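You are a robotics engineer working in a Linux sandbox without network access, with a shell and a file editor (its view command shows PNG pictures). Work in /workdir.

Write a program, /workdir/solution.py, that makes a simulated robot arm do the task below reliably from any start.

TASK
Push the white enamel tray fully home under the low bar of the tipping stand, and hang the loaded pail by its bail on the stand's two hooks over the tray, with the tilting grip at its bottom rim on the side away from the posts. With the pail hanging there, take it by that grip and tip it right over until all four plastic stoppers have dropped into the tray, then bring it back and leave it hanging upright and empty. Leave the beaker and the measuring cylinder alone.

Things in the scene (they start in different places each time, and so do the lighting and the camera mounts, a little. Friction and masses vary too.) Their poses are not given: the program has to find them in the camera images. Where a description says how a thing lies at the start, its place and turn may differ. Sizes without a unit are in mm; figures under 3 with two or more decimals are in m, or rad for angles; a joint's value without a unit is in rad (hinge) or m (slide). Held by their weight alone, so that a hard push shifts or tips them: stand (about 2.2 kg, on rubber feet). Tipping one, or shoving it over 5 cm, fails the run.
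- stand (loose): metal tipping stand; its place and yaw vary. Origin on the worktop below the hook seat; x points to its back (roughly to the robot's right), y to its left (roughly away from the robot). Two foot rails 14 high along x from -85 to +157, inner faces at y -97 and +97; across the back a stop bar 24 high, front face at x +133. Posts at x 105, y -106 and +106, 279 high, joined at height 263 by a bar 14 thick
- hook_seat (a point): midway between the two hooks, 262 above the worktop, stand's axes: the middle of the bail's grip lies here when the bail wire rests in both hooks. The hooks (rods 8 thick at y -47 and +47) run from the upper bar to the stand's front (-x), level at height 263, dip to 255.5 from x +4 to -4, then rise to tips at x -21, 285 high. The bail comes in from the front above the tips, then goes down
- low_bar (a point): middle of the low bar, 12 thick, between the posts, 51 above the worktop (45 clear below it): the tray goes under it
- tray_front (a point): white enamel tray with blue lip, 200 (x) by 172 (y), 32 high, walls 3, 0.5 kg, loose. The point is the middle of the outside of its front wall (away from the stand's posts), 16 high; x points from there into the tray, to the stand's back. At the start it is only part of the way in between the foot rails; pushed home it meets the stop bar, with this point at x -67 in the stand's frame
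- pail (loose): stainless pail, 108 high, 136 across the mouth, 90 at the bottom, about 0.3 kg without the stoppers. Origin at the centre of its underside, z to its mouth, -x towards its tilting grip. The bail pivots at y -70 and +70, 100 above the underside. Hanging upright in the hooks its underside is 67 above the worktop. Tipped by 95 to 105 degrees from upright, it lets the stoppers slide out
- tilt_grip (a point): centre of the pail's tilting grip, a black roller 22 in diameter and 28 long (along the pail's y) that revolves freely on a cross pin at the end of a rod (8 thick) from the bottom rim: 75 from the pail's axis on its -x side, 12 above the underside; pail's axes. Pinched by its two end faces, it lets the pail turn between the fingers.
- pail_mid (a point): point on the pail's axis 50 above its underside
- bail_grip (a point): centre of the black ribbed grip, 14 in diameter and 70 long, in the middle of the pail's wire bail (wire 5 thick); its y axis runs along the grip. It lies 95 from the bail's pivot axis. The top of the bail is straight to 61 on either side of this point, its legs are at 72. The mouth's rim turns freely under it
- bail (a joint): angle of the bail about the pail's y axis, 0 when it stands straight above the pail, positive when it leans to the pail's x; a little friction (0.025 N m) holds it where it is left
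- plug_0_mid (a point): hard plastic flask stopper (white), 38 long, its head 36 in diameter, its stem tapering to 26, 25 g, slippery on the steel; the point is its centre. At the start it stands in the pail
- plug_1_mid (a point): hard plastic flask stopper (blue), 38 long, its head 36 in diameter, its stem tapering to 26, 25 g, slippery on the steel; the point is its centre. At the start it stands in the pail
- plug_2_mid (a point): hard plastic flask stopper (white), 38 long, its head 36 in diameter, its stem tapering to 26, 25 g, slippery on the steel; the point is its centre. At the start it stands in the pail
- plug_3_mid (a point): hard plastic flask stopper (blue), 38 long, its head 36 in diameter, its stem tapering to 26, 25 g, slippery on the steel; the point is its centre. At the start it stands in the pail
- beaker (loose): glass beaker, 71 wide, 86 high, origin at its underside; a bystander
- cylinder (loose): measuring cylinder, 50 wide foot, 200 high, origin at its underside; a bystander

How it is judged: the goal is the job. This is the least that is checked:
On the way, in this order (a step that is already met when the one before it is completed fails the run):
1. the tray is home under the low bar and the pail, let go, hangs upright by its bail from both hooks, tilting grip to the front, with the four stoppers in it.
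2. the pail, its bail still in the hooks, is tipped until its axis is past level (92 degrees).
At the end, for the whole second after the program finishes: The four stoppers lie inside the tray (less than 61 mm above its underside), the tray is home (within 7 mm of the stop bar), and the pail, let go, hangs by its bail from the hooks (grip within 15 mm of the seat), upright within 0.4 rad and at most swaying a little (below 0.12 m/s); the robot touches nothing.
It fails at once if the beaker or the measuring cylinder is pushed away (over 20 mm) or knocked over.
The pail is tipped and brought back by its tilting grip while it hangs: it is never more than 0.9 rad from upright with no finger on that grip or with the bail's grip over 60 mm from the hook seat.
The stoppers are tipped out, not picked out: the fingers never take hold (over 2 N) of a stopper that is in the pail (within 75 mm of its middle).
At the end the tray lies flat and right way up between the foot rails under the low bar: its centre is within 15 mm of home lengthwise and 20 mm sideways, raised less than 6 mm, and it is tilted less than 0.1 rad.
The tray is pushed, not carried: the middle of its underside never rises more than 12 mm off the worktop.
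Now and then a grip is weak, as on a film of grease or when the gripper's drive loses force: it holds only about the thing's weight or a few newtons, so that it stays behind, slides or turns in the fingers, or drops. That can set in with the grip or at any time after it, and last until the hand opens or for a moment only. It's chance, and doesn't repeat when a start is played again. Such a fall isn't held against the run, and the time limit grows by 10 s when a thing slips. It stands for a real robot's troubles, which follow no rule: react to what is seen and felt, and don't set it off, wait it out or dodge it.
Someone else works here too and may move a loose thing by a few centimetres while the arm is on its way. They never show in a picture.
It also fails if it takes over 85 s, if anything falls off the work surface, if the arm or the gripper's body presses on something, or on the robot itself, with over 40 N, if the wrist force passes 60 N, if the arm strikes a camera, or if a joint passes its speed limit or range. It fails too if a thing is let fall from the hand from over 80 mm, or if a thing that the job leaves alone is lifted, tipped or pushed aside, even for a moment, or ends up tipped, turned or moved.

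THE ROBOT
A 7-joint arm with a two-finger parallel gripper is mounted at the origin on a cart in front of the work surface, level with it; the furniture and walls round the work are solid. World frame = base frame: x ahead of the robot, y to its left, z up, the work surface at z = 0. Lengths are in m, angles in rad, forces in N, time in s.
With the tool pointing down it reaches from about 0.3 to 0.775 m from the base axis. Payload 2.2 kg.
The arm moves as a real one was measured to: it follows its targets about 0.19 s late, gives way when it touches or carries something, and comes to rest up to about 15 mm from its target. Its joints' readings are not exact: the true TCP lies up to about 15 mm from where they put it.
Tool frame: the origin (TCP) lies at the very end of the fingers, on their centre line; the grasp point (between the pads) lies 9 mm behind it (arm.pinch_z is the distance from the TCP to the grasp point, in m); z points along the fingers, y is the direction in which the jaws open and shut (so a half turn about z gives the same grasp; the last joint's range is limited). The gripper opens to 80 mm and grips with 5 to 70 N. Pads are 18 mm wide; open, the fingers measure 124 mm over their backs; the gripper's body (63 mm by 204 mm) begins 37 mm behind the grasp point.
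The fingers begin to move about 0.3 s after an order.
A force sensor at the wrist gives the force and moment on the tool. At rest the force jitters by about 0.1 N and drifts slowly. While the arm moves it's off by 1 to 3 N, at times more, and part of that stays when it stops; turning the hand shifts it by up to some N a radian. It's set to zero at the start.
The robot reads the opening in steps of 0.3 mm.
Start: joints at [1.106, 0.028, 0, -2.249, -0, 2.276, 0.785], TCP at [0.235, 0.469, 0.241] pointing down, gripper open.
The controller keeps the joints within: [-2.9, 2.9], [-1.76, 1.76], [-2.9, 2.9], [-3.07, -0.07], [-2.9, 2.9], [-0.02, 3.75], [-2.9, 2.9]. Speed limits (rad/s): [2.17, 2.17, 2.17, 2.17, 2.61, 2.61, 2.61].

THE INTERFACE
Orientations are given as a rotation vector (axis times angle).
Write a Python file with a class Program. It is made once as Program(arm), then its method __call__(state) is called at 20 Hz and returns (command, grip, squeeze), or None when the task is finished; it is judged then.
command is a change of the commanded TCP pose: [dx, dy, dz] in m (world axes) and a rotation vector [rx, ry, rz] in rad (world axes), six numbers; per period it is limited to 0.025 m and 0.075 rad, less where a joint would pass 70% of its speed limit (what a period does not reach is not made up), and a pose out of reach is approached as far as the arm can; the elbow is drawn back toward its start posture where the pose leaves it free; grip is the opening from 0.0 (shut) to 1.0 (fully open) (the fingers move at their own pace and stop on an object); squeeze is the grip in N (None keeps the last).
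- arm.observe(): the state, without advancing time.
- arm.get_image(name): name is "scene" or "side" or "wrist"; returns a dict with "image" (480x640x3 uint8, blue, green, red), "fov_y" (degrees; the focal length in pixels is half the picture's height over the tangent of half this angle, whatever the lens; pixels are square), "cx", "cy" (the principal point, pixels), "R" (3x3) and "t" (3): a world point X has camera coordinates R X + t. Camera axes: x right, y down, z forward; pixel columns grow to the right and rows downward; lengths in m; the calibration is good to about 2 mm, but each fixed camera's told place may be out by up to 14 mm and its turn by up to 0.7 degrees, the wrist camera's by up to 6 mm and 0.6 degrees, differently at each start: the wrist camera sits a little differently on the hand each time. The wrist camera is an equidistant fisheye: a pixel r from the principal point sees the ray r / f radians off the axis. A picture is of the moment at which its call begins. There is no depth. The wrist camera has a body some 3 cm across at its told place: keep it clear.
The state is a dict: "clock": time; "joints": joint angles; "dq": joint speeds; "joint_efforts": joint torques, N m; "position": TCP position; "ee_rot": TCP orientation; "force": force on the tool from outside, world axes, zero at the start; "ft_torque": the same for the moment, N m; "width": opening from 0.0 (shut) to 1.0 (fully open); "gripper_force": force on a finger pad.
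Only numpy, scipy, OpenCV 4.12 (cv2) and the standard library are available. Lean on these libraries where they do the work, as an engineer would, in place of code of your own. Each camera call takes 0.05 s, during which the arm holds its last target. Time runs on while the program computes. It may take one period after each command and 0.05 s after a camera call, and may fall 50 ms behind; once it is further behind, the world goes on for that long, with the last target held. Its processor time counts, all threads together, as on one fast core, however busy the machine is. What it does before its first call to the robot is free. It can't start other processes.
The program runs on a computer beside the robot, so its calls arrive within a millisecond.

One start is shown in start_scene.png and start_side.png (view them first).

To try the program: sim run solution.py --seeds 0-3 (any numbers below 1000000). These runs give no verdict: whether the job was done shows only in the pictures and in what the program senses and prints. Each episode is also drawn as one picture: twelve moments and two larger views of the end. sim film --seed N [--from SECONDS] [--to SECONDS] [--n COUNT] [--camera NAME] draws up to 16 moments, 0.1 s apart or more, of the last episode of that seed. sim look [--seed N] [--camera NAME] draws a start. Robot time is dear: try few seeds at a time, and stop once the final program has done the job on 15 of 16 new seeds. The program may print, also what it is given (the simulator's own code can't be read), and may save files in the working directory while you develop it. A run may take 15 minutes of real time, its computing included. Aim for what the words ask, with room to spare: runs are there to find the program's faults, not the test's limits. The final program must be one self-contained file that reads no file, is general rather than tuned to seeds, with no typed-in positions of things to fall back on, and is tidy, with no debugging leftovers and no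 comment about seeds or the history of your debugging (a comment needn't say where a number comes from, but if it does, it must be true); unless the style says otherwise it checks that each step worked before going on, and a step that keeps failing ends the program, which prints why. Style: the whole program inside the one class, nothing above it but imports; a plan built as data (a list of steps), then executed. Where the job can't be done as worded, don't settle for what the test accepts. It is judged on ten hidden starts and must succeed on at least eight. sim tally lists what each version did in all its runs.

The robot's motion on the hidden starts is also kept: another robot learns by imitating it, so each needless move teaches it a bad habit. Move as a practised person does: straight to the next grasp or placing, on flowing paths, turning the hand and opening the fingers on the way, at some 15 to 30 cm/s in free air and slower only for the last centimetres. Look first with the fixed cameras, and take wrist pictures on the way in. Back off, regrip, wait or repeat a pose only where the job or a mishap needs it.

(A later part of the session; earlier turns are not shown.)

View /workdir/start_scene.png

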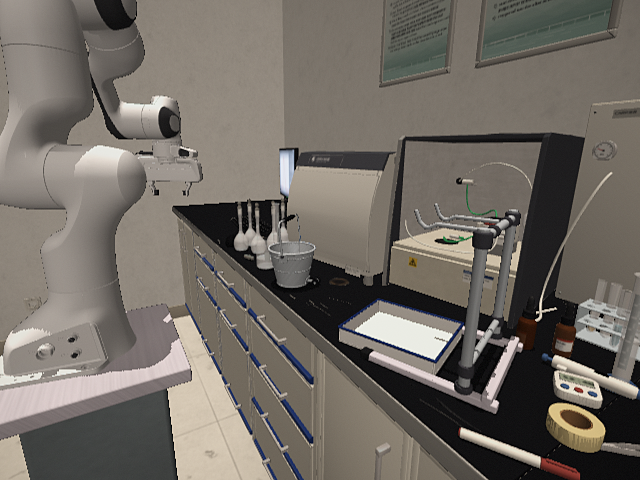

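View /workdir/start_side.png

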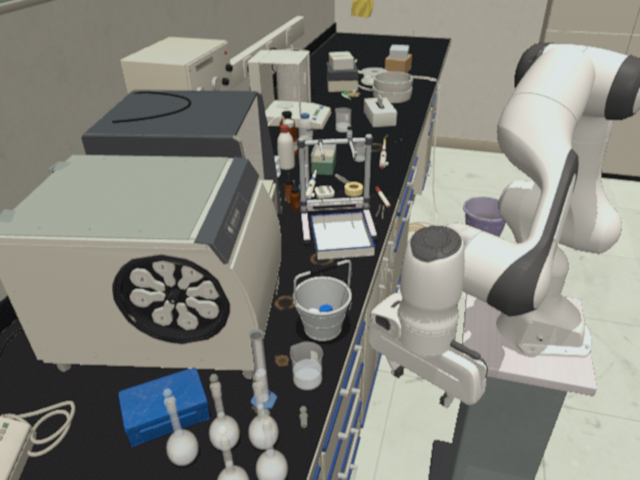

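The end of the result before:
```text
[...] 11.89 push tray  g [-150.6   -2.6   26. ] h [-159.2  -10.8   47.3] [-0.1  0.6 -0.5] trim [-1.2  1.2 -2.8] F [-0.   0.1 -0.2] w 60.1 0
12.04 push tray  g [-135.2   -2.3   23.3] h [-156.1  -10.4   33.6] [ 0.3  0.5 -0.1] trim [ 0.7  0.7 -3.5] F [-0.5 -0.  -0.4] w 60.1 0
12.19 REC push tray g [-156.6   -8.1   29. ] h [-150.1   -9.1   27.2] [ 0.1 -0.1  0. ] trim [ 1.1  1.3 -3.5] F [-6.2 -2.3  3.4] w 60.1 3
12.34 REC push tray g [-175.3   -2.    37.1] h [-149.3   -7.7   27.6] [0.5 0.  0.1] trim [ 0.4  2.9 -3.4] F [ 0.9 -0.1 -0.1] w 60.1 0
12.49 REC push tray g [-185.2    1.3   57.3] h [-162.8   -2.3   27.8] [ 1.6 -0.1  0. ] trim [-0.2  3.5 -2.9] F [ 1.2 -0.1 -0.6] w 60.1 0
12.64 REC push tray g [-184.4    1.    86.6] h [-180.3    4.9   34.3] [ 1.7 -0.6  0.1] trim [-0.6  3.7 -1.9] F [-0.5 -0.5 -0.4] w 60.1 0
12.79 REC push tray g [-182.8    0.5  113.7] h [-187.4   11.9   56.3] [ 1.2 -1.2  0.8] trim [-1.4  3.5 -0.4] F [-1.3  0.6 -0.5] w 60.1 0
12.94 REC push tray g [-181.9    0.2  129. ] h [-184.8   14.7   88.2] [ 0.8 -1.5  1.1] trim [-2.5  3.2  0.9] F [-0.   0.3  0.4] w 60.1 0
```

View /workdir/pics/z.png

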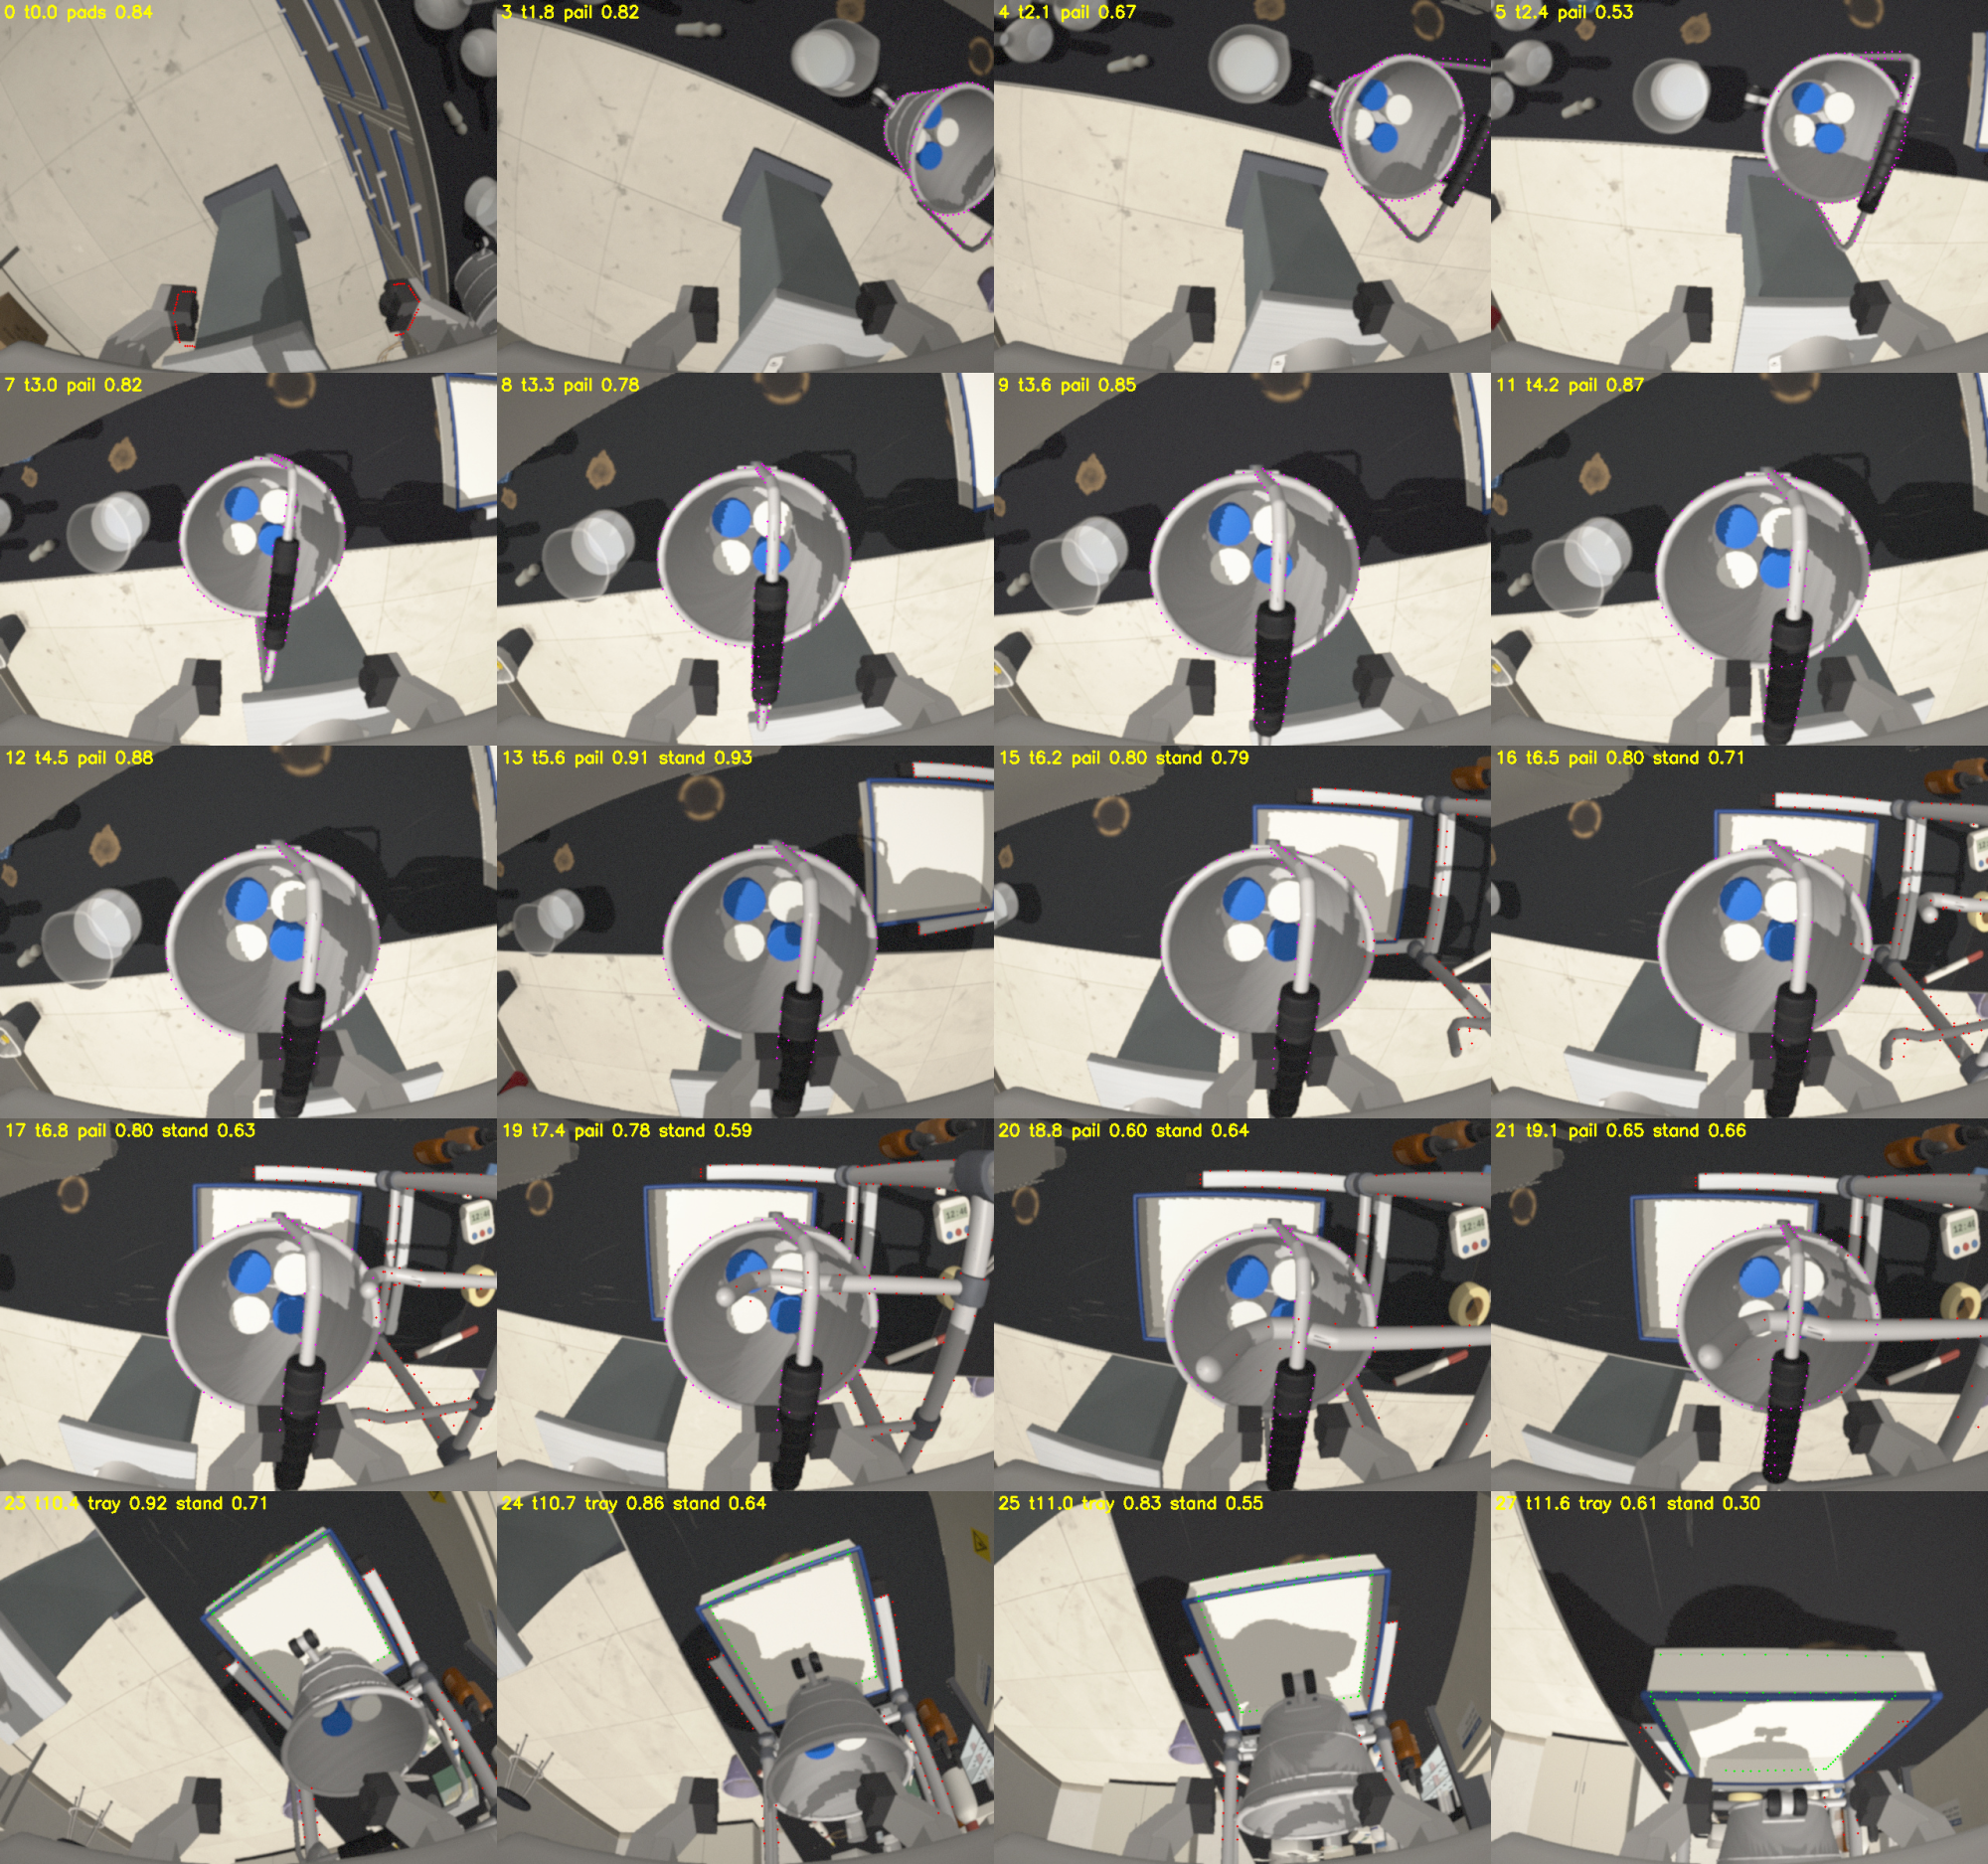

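```bash
cd /workdir; python3 dev/an.py fp '' 14 35 | cut -c1-110;  python3 dev/an.py l '' 14.5 31 4
```

View /workdir/pics/z.png

```text
16.79  31 pinch grip pail  S 0.00  578.2 -284.6  180.2 |  -81.8    0.0    0.0    0.0   4ms
17.09  32 pinch grip pail  S 0.67  580.8 -298.8  171.4 |  -80.1    0.2   -2.2    0.0  28ms
17.39  33 pinch grip pail    0.62  580.8 -298.8  171.0 |  -80.1    0.2   -2.4    0.0  12ms
17.39  33 pinch grip pail  S 0.62  573.9 -281.7  176.4 |  -80.4    0.2   -2.4    0.0  36ms
17.69  34 pinch grip pail    0.59  581.5 -298.4  171.5 |  -80.2    0.3   -3.1    0.0   8ms
17.69  34 pinch grip pail  S 0.68  572.7 -279.4  177.5 |  -79.7    0.2   -3.6    0.0  20ms
17.99  35 pinch grip pail    0.00  572.7 -279.4  177.5 |  -79.7    0.2   -3.6    0.0   4ms
17.99  35 pinch grip pail  S 0.00  572.7 -279.4  177.5 |  -79.7    0.2   -3.6    0.0   4ms
18.29  36 pinch grip pail    0.61  574.2 -282.3  176.4 |  -79.7    0.2   -4.9    0.0  16ms
18.29  36 pinch grip pail  S 0.67  579.1 -294.9  171.0 |  -81.6    0.1   -2.1    0.0  36ms
18.59  37 pinch grip pail    0.68  579.9 -297.5  171.4 |  -81.6    0.2   -2.1    0.0  16ms
18.59  37 pinch grip pail  S 0.62  579.9 -307.2  162.9 |  -82.7    0.3    4.2    0.0  36ms
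18.89  38 pinch grip pail    0.56  580.2 -298.1  171.3 |  -81.6    0.3   -2.2    0.0  16ms
18.89  38 pinch grip pail  S 0.56  580.2 -298.1  171.3 |  -81.6    0.3   -2.2    0.0  36ms
19.19  39 pinch grip pail    0.00  580.2 -298.1  171.3 |  -81.6    0.3   -2.2    0.0   4ms
19.19  39 pinch grip pail  S 0.00  580.2 -298.1  171.3 |  -81.6    0.3   -2.2    0.0   4ms
19.49  40 pinch grip pail    0.00  580.2 -298.1  171.3 |  -81.6    0.3   -2.2    0.0   4ms
19.49  40 pinch grip pail  S 0.00  580.2 -298.1  171.3 |  -81.6    0.3   -2.2    0.0   4ms
19.79  41 pinch grip pail    0.65  578.9 -297.1  170.3 |  -81.6    0.1   -1.2    0.0   8ms
19.79  41 pinch grip pail  S 0.68  578.9 -305.4  162.7 |  -82.2    0.1    4.5    0.0  20ms
20.09  42 pinch grip pail    0.61  580.3 -306.0  163.0 |  -82.2    0.1    4.4    0.0  12ms
20.09  42 pinch grip pail  S 0.61  580.3 -306.0  163.0 |  -82.2    0.1    4.4    0.0  32ms
20.39  43 pinch grip pail    0.62  580.8 -307.3  163.5 |  -82.2    0.1    3.6    0.0  12ms
20.39  43 pinch grip pail  S 0.65  581.8 -319.6  151.2 |  -81.2    0.1   11.6    0.0  35ms
20.69  44 pinch grip pail    0.43  581.1 -305.6  163.4 |  -82.2    0.1    3.4    0.0   8ms
20.69  44 pinch grip pail  S 0.62  581.2 -296.5  171.1 |  -80.3    0.2   -2.4    0.0  28ms
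20.99  45 pinch grip pail    0.00  581.2 -296.5  171.1 |  -80.3    0.2   -2.4    0.0   4ms
20.99  45 pinch grip pail  S 0.00  581.2 -296.5  171.1 |  -80.3    0.2   -2.4    0.0   8ms
21.29  46 pinch grip pail    0.44  581.8 -295.0  171.0 |  -80.4    0.3   -2.0    0.0  12ms
21.29  46 pinch grip pail  S 0.00  581.2 -296.5  171.1 |  -80.3    0.2   -2.4    0.0  84ms
21.59  47 pinch grip pail    0.60  580.8 -295.6  171.3 |  -80.3    0.2   -1.9    0.0  12ms
21.59  47 pinch grip pail  S 0.65  579.4 -309.5  159.3 |  -81.5    0.2    6.8    0.0  64ms
21.89  48 pinch grip pail    0.62  580.0 -309.9  158.7 |  -81.5    0.1    7.2    0.0  12ms
21.89  48 pinch grip pail  S 0.70  579.9 -307.6  162.1 |  -81.6    0.2    4.8    0.0  56ms
22.19  49 pinch grip pail    0.58  580.6 -307.0  161.6 |  -81.6    0.1    4.9    0.0  12ms
22.19  49 pinch grip pail  S 0.71  580.0 -301.5  166.6 |  -80.2    0.3    1.2    0.0  28ms
24.34  50 tip pail   pail    0.30  572.7 -263.0  167.0 |  -82.0    0.1   62.0   11.5   8ms
24.34  50 tip pail   pail  S 0.53  584.1 -263.7  179.0 |  -81.9    0.1   53.7   11.5  20ms
24.64  51 tip pail   pail    0.19  572.5 -261.6  167.0 |  -82.3    0.1   78.3   11.5  12ms
24.64  51 tip pail   pail  S 0.72  581.3 -266.8  178.9 |  -81.5   -0.1   71.8   11.5  44ms
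24.94  52 tip pail   pail    0.29  574.3 -263.9  167.0 |  -82.3    0.1   83.6   11.5   8ms
24.94  52 tip pail   pail  S 0.69  578.6 -267.2  178.0 |  -81.0   -0.2   77.5   11.5  48ms
25.24  53 tip pail   pail    0.31  573.5 -264.5  168.3 |  -82.4    0.0   87.8   11.5   8ms
25.24  53 tip pail   pail  S 0.58  576.7 -266.1  178.2 |  -81.2   -0.1   82.2   11.5  36ms
25.54  54 tip pail   pail    0.31  573.4 -264.5  169.1 |  -82.4   -0.0   92.9   11.5  12ms
25.54  54 tip pail   pail  S 0.48  572.3 -259.4  171.7 |  -81.7    0.0  102.7   11.5  48ms
25.84  55 tip pail   pail    0.30  573.0 -263.4  167.0 |  -82.5   -0.1   98.6   11.5   8ms
25.84  55 tip pail   pail  S 0.51  577.1 -268.3  176.5 |  -81.3    0.0   92.7   11.5  24ms
26.14  56 tip pail   pail    0.28  573.5 -265.3  166.1 |  -82.2   -0.1  103.2   11.5  12ms
26.14  56 tip pail   pail  S 0.45  573.0 -263.8  170.9 |  -81.7    0.0  107.5   11.5  44ms
26.44  57 tip pail   pail    0.31  574.6 -265.7  167.2 |  -81.9   -0.0  101.7   11.5  12ms
26.44  57 tip pail   pail  S 0.56  576.5 -269.3  174.6 |  -81.6    0.0   97.1   11.5  36ms
26.74  58 tip pail   pail    0.33  574.0 -266.0  167.3 |  -81.7    0.0  102.7   11.5   8ms
26.74  58 tip pail   pail  S 0.56  575.9 -268.6  175.6 |  -81.5    0.0   96.3   11.5  40ms
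27.04  59 tip pail   pail    0.34  573.9 -266.5  166.9 |  -81.8   -0.0  102.5   11.5  12ms
27.04  59 tip pail   pail  S 0.50  575.4 -269.3  174.9 |  -81.7    0.0   96.8   11.5  40ms
27.34  60 tip pail   pail    0.33  573.7 -265.9  166.7 |  -81.9   -0.0  101.5   11.5  12ms
27.34  60 tip pail   pail  S 0.55  575.4 -269.6  175.2 |  -81.7    0.0   96.4   11.5  48ms
27.64  61 tip pail   pail    0.35  573.8 -264.4  168.0 |  -81.6    0.0  100.0   11.5  12ms
27.64  61 tip pail   pail  S 0.70  577.1 -269.7  176.7 |  -80.6    0.1   94.6   11.5  52ms
27.94  62 tip pail   pail    0.35  574.0 -264.5  168.2 |  -81.6    0.0   99.7   11.5  20ms
27.94  62 tip pail   pail  S 0.44  572.4 -263.6  168.6 |  -82.1   -0.1  108.7   11.5 108ms
28.24  63 tip pail   pail    0.34  573.5 -264.5  167.6 |  -81.8    0.0  100.0   11.5  16ms
28.24  63 tip pail   pail  S 0.58  575.5 -269.8  175.3 |  -81.6    0.0   95.3   11.5  64ms
28.54  64 tip pail   pail    0.35  573.9 -264.1  169.1 |  -81.7    0.0  100.0   11.5   8ms
28.54  64 tip pail   pail  S 0.50  571.6 -263.8  169.9 |  -81.7    0.0  108.1   11.5  40ms
28.84  65 bring back pail    0.36  573.7 -266.1  168.7 |  -81.8    0.0  100.3   11.5   8ms
28.84  65 bring back pail  S 0.51  575.5 -269.7  175.5 |  -81.6    0.0   95.9   11.5  36ms
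29.14  66 bring back pail    0.28  573.5 -264.5  168.1 |  -82.0   -0.0   96.4   11.5  16ms
29.14  66 bring back pail  S 0.58  575.0 -265.4  176.9 |  -81.5   -0.0   90.1   11.5  48ms
32.49  67 withdraw   pail    0.29  578.1 -284.4  177.5 |  -81.8   -0.2    1.0    0.0  20ms
32.49  67 withdraw   pail  S 0.61  570.8 -293.2  174.9 |  -83.2   -0.0   -1.8    5.1  44ms
32.49  67 withdraw   stand   0.11  581.5 -282.9    9.2 |  -81.5   -0.4   -0.3    0.0  20ms
32.49  67 withdraw   stand S 0.68  570.9 -292.3   10.6 |  -81.2   -0.4   -0.2    0.0  32ms
32.64  68 withdraw   pail    0.70  570.6 -294.6  176.0 |  -81.2   -0.4   -0.3   -2.0  12ms
32.64  68 withdraw   pail  S 0.48  572.5 -304.0  169.6 |  -82.4    0.2    1.3  -15.2  36ms
32.64  68 withdraw   stand   0.69  570.8 -294.2    9.8 |  -81.6   -0.4   -0.2    0.0  12ms
32.64  68 withdraw   stand S 0.69  570.7 -294.2    9.9 |  -81.4   -0.4   -0.2    0.0  20ms
14.64 push tray  g [-112.7    2.1   22.5] h [-144.9   -1.6   23.6] [-0.6  0.8 -0.2] trim [ 1.4 -0.5 -3.6] F [-5.3 -0.6  2.7] w 60.1 3
14.84 push tray  g [-92.4   0.8  21.6] h [-127.2   -0.    23.8] [-0.8 -0.1 -0.1] trim [ 2.1 -2.2 -3.7] F [-4.3 -0.1  0.5] w 60.1 2
15.04 push tray  g [-84.6   0.5  21.4] h [-104.8   -0.2   23.3] [-0.8 -0.3 -0.1] trim [ 2.7 -4.3 -4. ] F [-3.8 -0.3  1.8] w 60.1 2
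15.24 push tray  g [-80.8   0.4  21.3] h [-91.7  -0.1  23.1] [-0.7 -0.4 -0.1] trim [ 3.  -5.5 -4.2] F [-5.3 -1.   2.7] w 60.1 3
15.44 push tray  g [-77.2   0.3  21.2] h [-89.   -0.1  23. ] [-0.4 -0.3 -0.1] trim [ 3.  -5.5 -4.2] F [-6.6 -1.1  3.4] w 60.1 3
15.64 push tray  g [-73.6   0.2  21.2] h [-85.8  -0.2  23.1] [-0.3 -0.3 -0. ] trim [ 3.  -5.5 -4.2] F [-6.  -1.2  3.2] w 60.1 3
15.84 push tray  g [-70.    0.1  21.1] h [-83.2  -0.2  23. ] [-0.1 -0.3 -0. ] trim [ 3.  -5.5 -4.2] F [-9.  -3.2  4.8] w 60.1 4
16.04 push tray  g [-93.3   0.1  25.3] h [-83.1  -0.1  22.9] [ 0.  -0.3 -0.1] trim [ 3.7 -9.7 -4.9] F [-9.7 -4.7  5.6] w 60.1 5
16.24 push tray  g [-116.8    0.    39.5] h [-85.3   1.1  23.1] [ 0.4 -0.2  0.2] trim [  3.9 -11.5  -5.1] F [ 0.6 -0.1 -0.2] w 60.1 0
16.44 push tray  g [-119.5   -0.    66.1] h [-97.7   7.7  26.1] [ 1.1 -0.5  0.1] trim [ 2.9 -9.4 -4. ] F [-0.5  0.3 -1. ] w 60.1 0
16.64 pinch grip g [-118.6   -0.5   81.7] h [-107.3   12.8   46.6] [ 1.  -0.8  0.6] trim [ 0.9 -7.4 -1.5] F [-0.3  0.3 -0.4] w 60.1 0
16.89 pinch grip g [-115.    -2.4   94.4] h [-107.1   10.3   76.4] [ 0.7 -1.   0.7] trim [-2.1 -5.4  0.9] F [ 0.4 -0.4  0.9] w 60.1 0
17.09 pinch grip g [-112.2   -3.1   98.1] h [-106.1    5.    89.3] [ 0.4 -0.8  0.5] trim [-5.2 -2.8  2.8] F [-0.4  0.1  0.2] w 60.1 0
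17.34 pinch grip g [-100.9   -3.8   90.3] h [-106.6   -0.    96.2] [-0.7 -0.5  0.2] trim [-7.5 -0.2  4.1] F [-0.8  0.2  0.5] w 60.1 0
17.59 pinch grip g [-76.5  -4.   79.5] h [-101.6   -6.9   94.2] [-1.1  0.4  0.3] trim [-7.4 -0.1  3.4] F [-0.5  0.6  0. ] w 60.1 0
17.84 pinch grip g [-67.4  -4.9  75.3] h [-82.4 -14.5  87.9] [-1.5  0.9 -0.2] trim [-5.9 -1.1  1.8] F [-0.1 -0.   0.4] w 60.1 0
18.09 pinch grip g [-88.   -7.5  82. ] h [-69.9 -16.6  80.1] [-1.5  0.9 -0.5] trim [-1.5 -1.9 -0.6] F [ 0.   0.4 -0.1] w 60.1 0
18.29 pinch grip g [-105.3   -8.5   88.2] h [-78.6 -11.7  79.7] [-0.3  1.  -0.5] trim [ 0.1 -0.5 -0.8] F [0.2 0.  0.1] w 60.1 0
18.54 pinch grip g [-101.8   -4.5   87. ] h [-100.9   -1.4   81.4] [ 2.5  0.3 -0.5] trim [-1.4  0.9  0.8] F [-1.1  0.1 -0.4] w 60.1 0
18.79 pinch grip g [-80.1  -3.   79.6] h [-101.8   -1.6   83.2] [ 2.2  0.1 -0.2] trim [-3.2  1.   2.7] F [-0.7  0.3  0.4] w 60.1 0
19.04 pinch grip g [-63.6  -2.7  74. ] h [-85.3  -7.5  84.3] [0.5 0.  0.1] trim [-2.9 -0.2  2.6] F [ 0.1 -0.2 -0.1] w 60.1 0
19.29 pinch grip g [-61.4  -2.6  73.4] h [-65.2 -10.9  81.8] [-1.   0.1  0.6] trim [-0.7 -1.4  0.4] F [0.4 0.  0.1] w 60.1 0
19.49 pinch grip g [-81.9  -2.6  81.1] h [-61.1  -9.   78.1] [-1.   0.2  0.8] trim [ 2.5 -1.5 -2.4] F [ 0.2  0.1 -0.5] w 60.1 0
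19.74 pinch grip g [-93.4  -2.6  85.5] h [-74.   -2.1  77.1] [-0.   0.   0.4] trim [ 2.8 -0.  -2.1] F [-0.1 -0.2 -0.2] w 60.1 0
19.99 pinch grip g [-99.9  -4.4  87.1] h [-88.9   6.   78.7] [ 1.6 -0.4  0.1] trim [0.4 1.7 0. ] F [-0.1  0.3 -0.2] w 60.1 0
20.24 pinch grip g [-88.7  -4.   83. ] h [-95.5   4.1  82. ] [ 1.3 -0.3 -0.1] trim [-3.9  3.3  2.7] F [-0.5  0.1 -0.2] w 60.1 0
20.49 pinch grip g [-67.4  -3.2  75.4] h [-90.1  -1.   83.4] [ 0.4 -0.2 -0. ] trim [-6.3  3.2  3.6] F [-1.   0.2 -0.2] w 60.1 0
20.69 pinch grip g [-59.4  -2.9  72.5] h [-75.6  -8.8  83.1] [-1.2 -0.   0.1] trim [-5.4  1.5  2.2] F [-0.4  0.5 -0.5] w 60.1 0
20.94 pinch grip g [-58.2  -3.   71.4] h [-64.5 -12.9  79.4] [-3.1  0.4  0.1] trim [-1.3 -0.1 -0.7] F [ 0.2 -0.3 -0. ] w 60.1 0
21.19 pinch grip g [-73.1  -3.   76.8] h [-63.4  -8.8  74.8] [-2.   0.3 -0.4] trim [ 2.2 -1.6 -2.7] F [-0.  -0.3 -0. ] w 60.1 0
21.44 pinch grip g [-90.5  -3.   83.4] h [-70.1  -3.7  73.6] [-0.6  0.2 -0.5] trim [ 3.4 -1.8 -2.8] F [ 0.4 -0.3 -0.2] w 60.1 0
21.69 pinch grip g [-93.1  -3.3  84.5] h [-86.4   5.5  75.6] [ 1.4  0.  -0.5] trim [ 1.9 -0.2 -0.8] F [-0.4 -0.1  0.4] w 60.1 0
21.89 pinch grip g [-73.   -4.3  77.2] h [-91.3   6.7  77.9] [ 2.3 -0.2 -0.6] trim [-2.7  0.7  2.5] F [-0.4  0.6  0.5] w 60.1 0
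22.14 pinch grip g [-61.3  -4.4  73. ] h [-77.2  -1.1  79.3] [ 1.3 -0.1 -0.2] trim [-3.8 -0.2  2.6] F [-0.3 -0.1  0.6] w 60.1 0
22.39 pinch grip g [-59.   -5.1  71.7] h [-63.6  -8.9  78.7] [-1.2  0.  -0. ] trim [-2.9 -1.1  0.9] F [0.6 0.3 0.3] w 60.1 0
22.59 pinch grip g [-59.   -5.1  71.7] h [-61.4 -11.1  76.4] [-1.2  0.4  0.1] trim [-0.2 -1.8 -1.6] F [ 0.3 -0.1 -0.1] w 60.1 0
22.79 pinch grip g [-59.   -5.1  71.7] h [-61.7  -9.8  73.8] [-0.8  0.4  0. ] trim [ 2.8 -2.7 -3.2] F [ 0.1 -0.4  0.3] w 53.8 0
22.99 pinch grip g [-59.   -5.1  71.7] h [-60.6  -7.   72.1] [-0.4  0.2  0. ] trim [ 4.5 -3.5 -3.8] F [-0.2 -0.2 -0.1] w 34.4 0
23.19 tip pail   g [-60.2  -5.1  72.3] h [-59.3  -5.6  70.8] [-0.2  0.   0.1] trim [ 5.  -3.9 -3.6] F [-0.1 -0.6  0.2] w 27.7 40
23.39 tip pail   g [-75.2  -5.1  81.5] h [-58.6  -5.5  70.5] [-0.2 -0.   0.1] trim [ 5.2 -3.6 -2.9] F [-0.4 -0.7 -0. ] w 27.7 40
23.59 tip pail   g [-102.2   -5.1  105. ] h [-63.3  -2.4  72. ] [ 0.3 -0.2  0. ] trim [ 4.8 -2.  -1.6] F [ 0.6 -1.6 -0.8] w 27.7 40
23.79 tip pail   g [-124.3   -5.1  136.2] h [-85.1   3.1  85.8] [ 1.2 -0.3  0.3] trim [ 3.7 -0.3  0.2] F [-0.1 -4.3 -0.9] w 27.7 40
23.99 tip pail   g [-134.6   -5.1  169.8] h [-111.7    3.7  116.8] [ 0.4 -0.6  0.8] trim [2.5 1.  2.2] F [-0.3 -4.9 -2. ] w 27.7 40
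24.19 tip pail   g [-127.4   -5.1  199.9] h [-128.4    3.8  155.2] [-0.1 -1.1  1. ] trim [1.3 1.8 3.8] F [-0.4 -3.1 -1.3] w 27.7 40
24.44 tip pail   g [-118.9   -5.1  217.3] h [-123.8    1.3  197.6] [-0.  -1.1  0.8] trim [0.2 2.1 4.9] F [ 0.1 -2.3 -1.9] w 27.7 40
24.64 tip pail   g [-113.    -5.1  226.2] h [-117.4   -0.9  213.8] [ 0.3 -1.   0.5] trim [-1.   2.4  5.9] F [ 0.4 -1.3 -2. ] w 27.7 40
24.89 tip pail   g [-108.7   -5.1  231.8] h [-113.1   -3.1  221.9] [ 0.7 -0.5  0.2] trim [-1.9  2.3  7.4] F [ 0.1 -0.2 -2.6] w 27.7 40
25.14 tip pail   g [-104.2   -5.1  237. ] h [-110.7   -4.5  227.9] [ 0.9 -0.2 -0. ] trim [-2.2  1.6  9.3] F [-0.6  0.7 -2.9] w 27.7 40
25.39 tip pail   g [-99.3  -5.1 241.9] h [-105.7   -4.4  235.8] [ 0.7 -0.1 -0.1] trim [-2.3  0.5 10.6] F [-0.3  0.4 -2.7] w 27.7 40
25.64 tip pail   g [-94.1  -5.1 246.5] h [-99.7  -4.2 242.2] [ 0.5 -0.1 -0. ] trim [-2.5 -0.3 11.1] F [-0.4  0.7 -2.6] w 27.7 40
25.84 tip pail   g [-90.1  -5.1 249.8] h [-95.1  -4.1 246.2] [ 0.4 -0.1 -0. ] trim [-2.8 -0.8 11.2] F [-0.5  1.  -3.2] w 27.7 40
26.09 tip pail   g [-90.1  -5.1 249.8] h [-89.9  -4.1 250.2] [ 0.2 -0.1 -0. ] trim [-3.3 -1.  11.2] F [ 0.2  1.1 -2.5] w 27.7 40
26.34 tip pail   g [-90.1  -5.1 249.8] h [-89.6  -4.1 250.5] [ 0.1 -0.1 -0.1] trim [-3.8 -0.9 10.9] F [ 0.4  1.2 -2.8] w 27.7 40
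26.59 tip pail   g [-90.1  -5.1 249.8] h [-89.8  -4.4 250.9] [ 0.   0.  -0.1] trim [-4.2 -0.8 10.4] F [-0.   0.6 -2.3] w 27.7 40
26.84 tip pail   g [-90.1  -5.1 249.8] h [-89.8  -4.9 250.7] [-0.1  0.1 -0.2] trim [-4.4 -0.7  9.8] F [ 0.3  0.4 -2.3] w 27.7 40
27.04 tip pail   g [-90.1  -5.1 249.8] h [-89.9  -5.  250.4] [-0.1  0.1 -0.2] trim [-4.5 -0.6  9.5] F [ 0.3  0.4 -2.2] w 27.7 40
27.29 tip pail   g [-90.1  -5.1 249.8] h [-89.9  -5.  250.1] [-0.1  0.1 -0.3] trim [-4.5 -0.5  9.3] F [ 0.5  0.7 -2.1] w 27.7 40
27.54 tip pail   g [-90.1  -5.1 249.8] h [-90.   -5.  249.7] [-0.1  0.1 -0.4] trim [-4.6 -0.5  9.3] F [ 0.6  0.5 -2. ] w 27.7 40
27.79 tip pail   g [-90.1  -5.1 249.8] h [-90.3  -4.9 249.4] [-0.1  0.1 -0.5] trim [-4.7 -0.5  9.4] F [ 0.5  0.6 -1.9] w 27.7 40
28.04 tip pail   g [-90.1  -5.1 249.8] h [-90.6  -4.9 249.2] [-0.1  0.1 -0.5] trim [-4.7 -0.7  9.6] F [ 0.6  0.6 -2.1] w 27.7 40
28.24 tip pail   g [-90.1  -5.1 249.8] h [-90.5  -5.  249.4] [ 0.   0.2 -0.5] trim [-4.7 -1.   9.9] F [ 0.1  0.3 -2.1] w 27.7 40
28.49 tip pail   g [-90.1  -5.1 249.8] h [-90.4  -5.1 249.6] [ 0.2  0.3 -0.3] trim [-4.7 -1.2 10. ] F [-0.3 -0.1 -2.2] w 27.7 40
28.74 bring back g [-94.8  -5.1 246. ] h [-90.1  -5.1 249.8] [ 0.2  0.3 -0.1] trim [-4.7 -1.3 10. ] F [-0.1  0.2 -1.9] w 27.7 40
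28.99 bring back g [-110.2   -5.1  230. ] h [-93.5  -4.6 248.5] [-0.   0.   0.1] trim [-4.8 -0.8  9.3] F [ 0.5  0.3 -1.5] w 27.7 40
29.24 bring back g [-126.5   -5.1  202.1] h [-109.7   -6.5  235.3] [-0.1  0.   0.3] trim [-4.9  0.1  7.8] F [ 0.8  0.7 -0.8] w 27.7 40
29.44 bring back g [-134.5   -5.1  170.9] h [-124.    -8.6  215.5] [-0.3  0.5  0.6] trim [-4.6  0.6  5.8] F [ 0.5  1.6 -0.4] w 27.7 40
29.64 bring back g [-124.9   -5.1  137.3] h [-133.9   -9.   186.4] [-0.2  0.6  0.8] trim [-4.   0.8  4. ] F [ 0.7  1.8 -0.8] w 27.7 40
29.84 bring back g [-104.    -5.1  107. ] h [-132.1  -10.5  151.5] [0.  0.7 0.7] trim [-3.4  0.5  2.5] F [ 0.   1.6 -1.5] w 27.7 40
30.04 bring back g [-82.3  -5.1  86.7] h [-114.   -12.3  120. ] [0.2 0.7 0.5] trim [-2.5 -0.3  1.2] F [ 0.6  2.3 -0.9] w 27.7 40
30.24 bring back g [-65.6  -5.1  75.3] h [-89.8 -11.8  96.9] [-0.1  0.7  0.5] trim [-1.4 -1.  -0. ] F [-0.   2.2 -0.4] w 27.7 40
30.44 bring back g [-59.   -5.1  71.7] h [-70.6 -10.5  82.1] [-0.3  0.6  0.5] trim [-0.3 -1.6 -1.2] F [ 0.5  1.4 -0.5] w 27.7 40
30.64 bring back g [-59.   -5.1  71.7] h [-60.8  -9.   74.6] [-0.5  0.5  0.5] trim [ 1.3 -2.3 -2.5] F [ 0.3  0.5 -0.1] w 27.7 40
30.84 bring back g [-59.   -5.1  71.7] h [-59.2  -7.8  72.5] [-0.5  0.2  0.4] trim [ 2.9 -2.3 -3.3] F [-0.3  0.1 -0.1] w 29.7 0
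```

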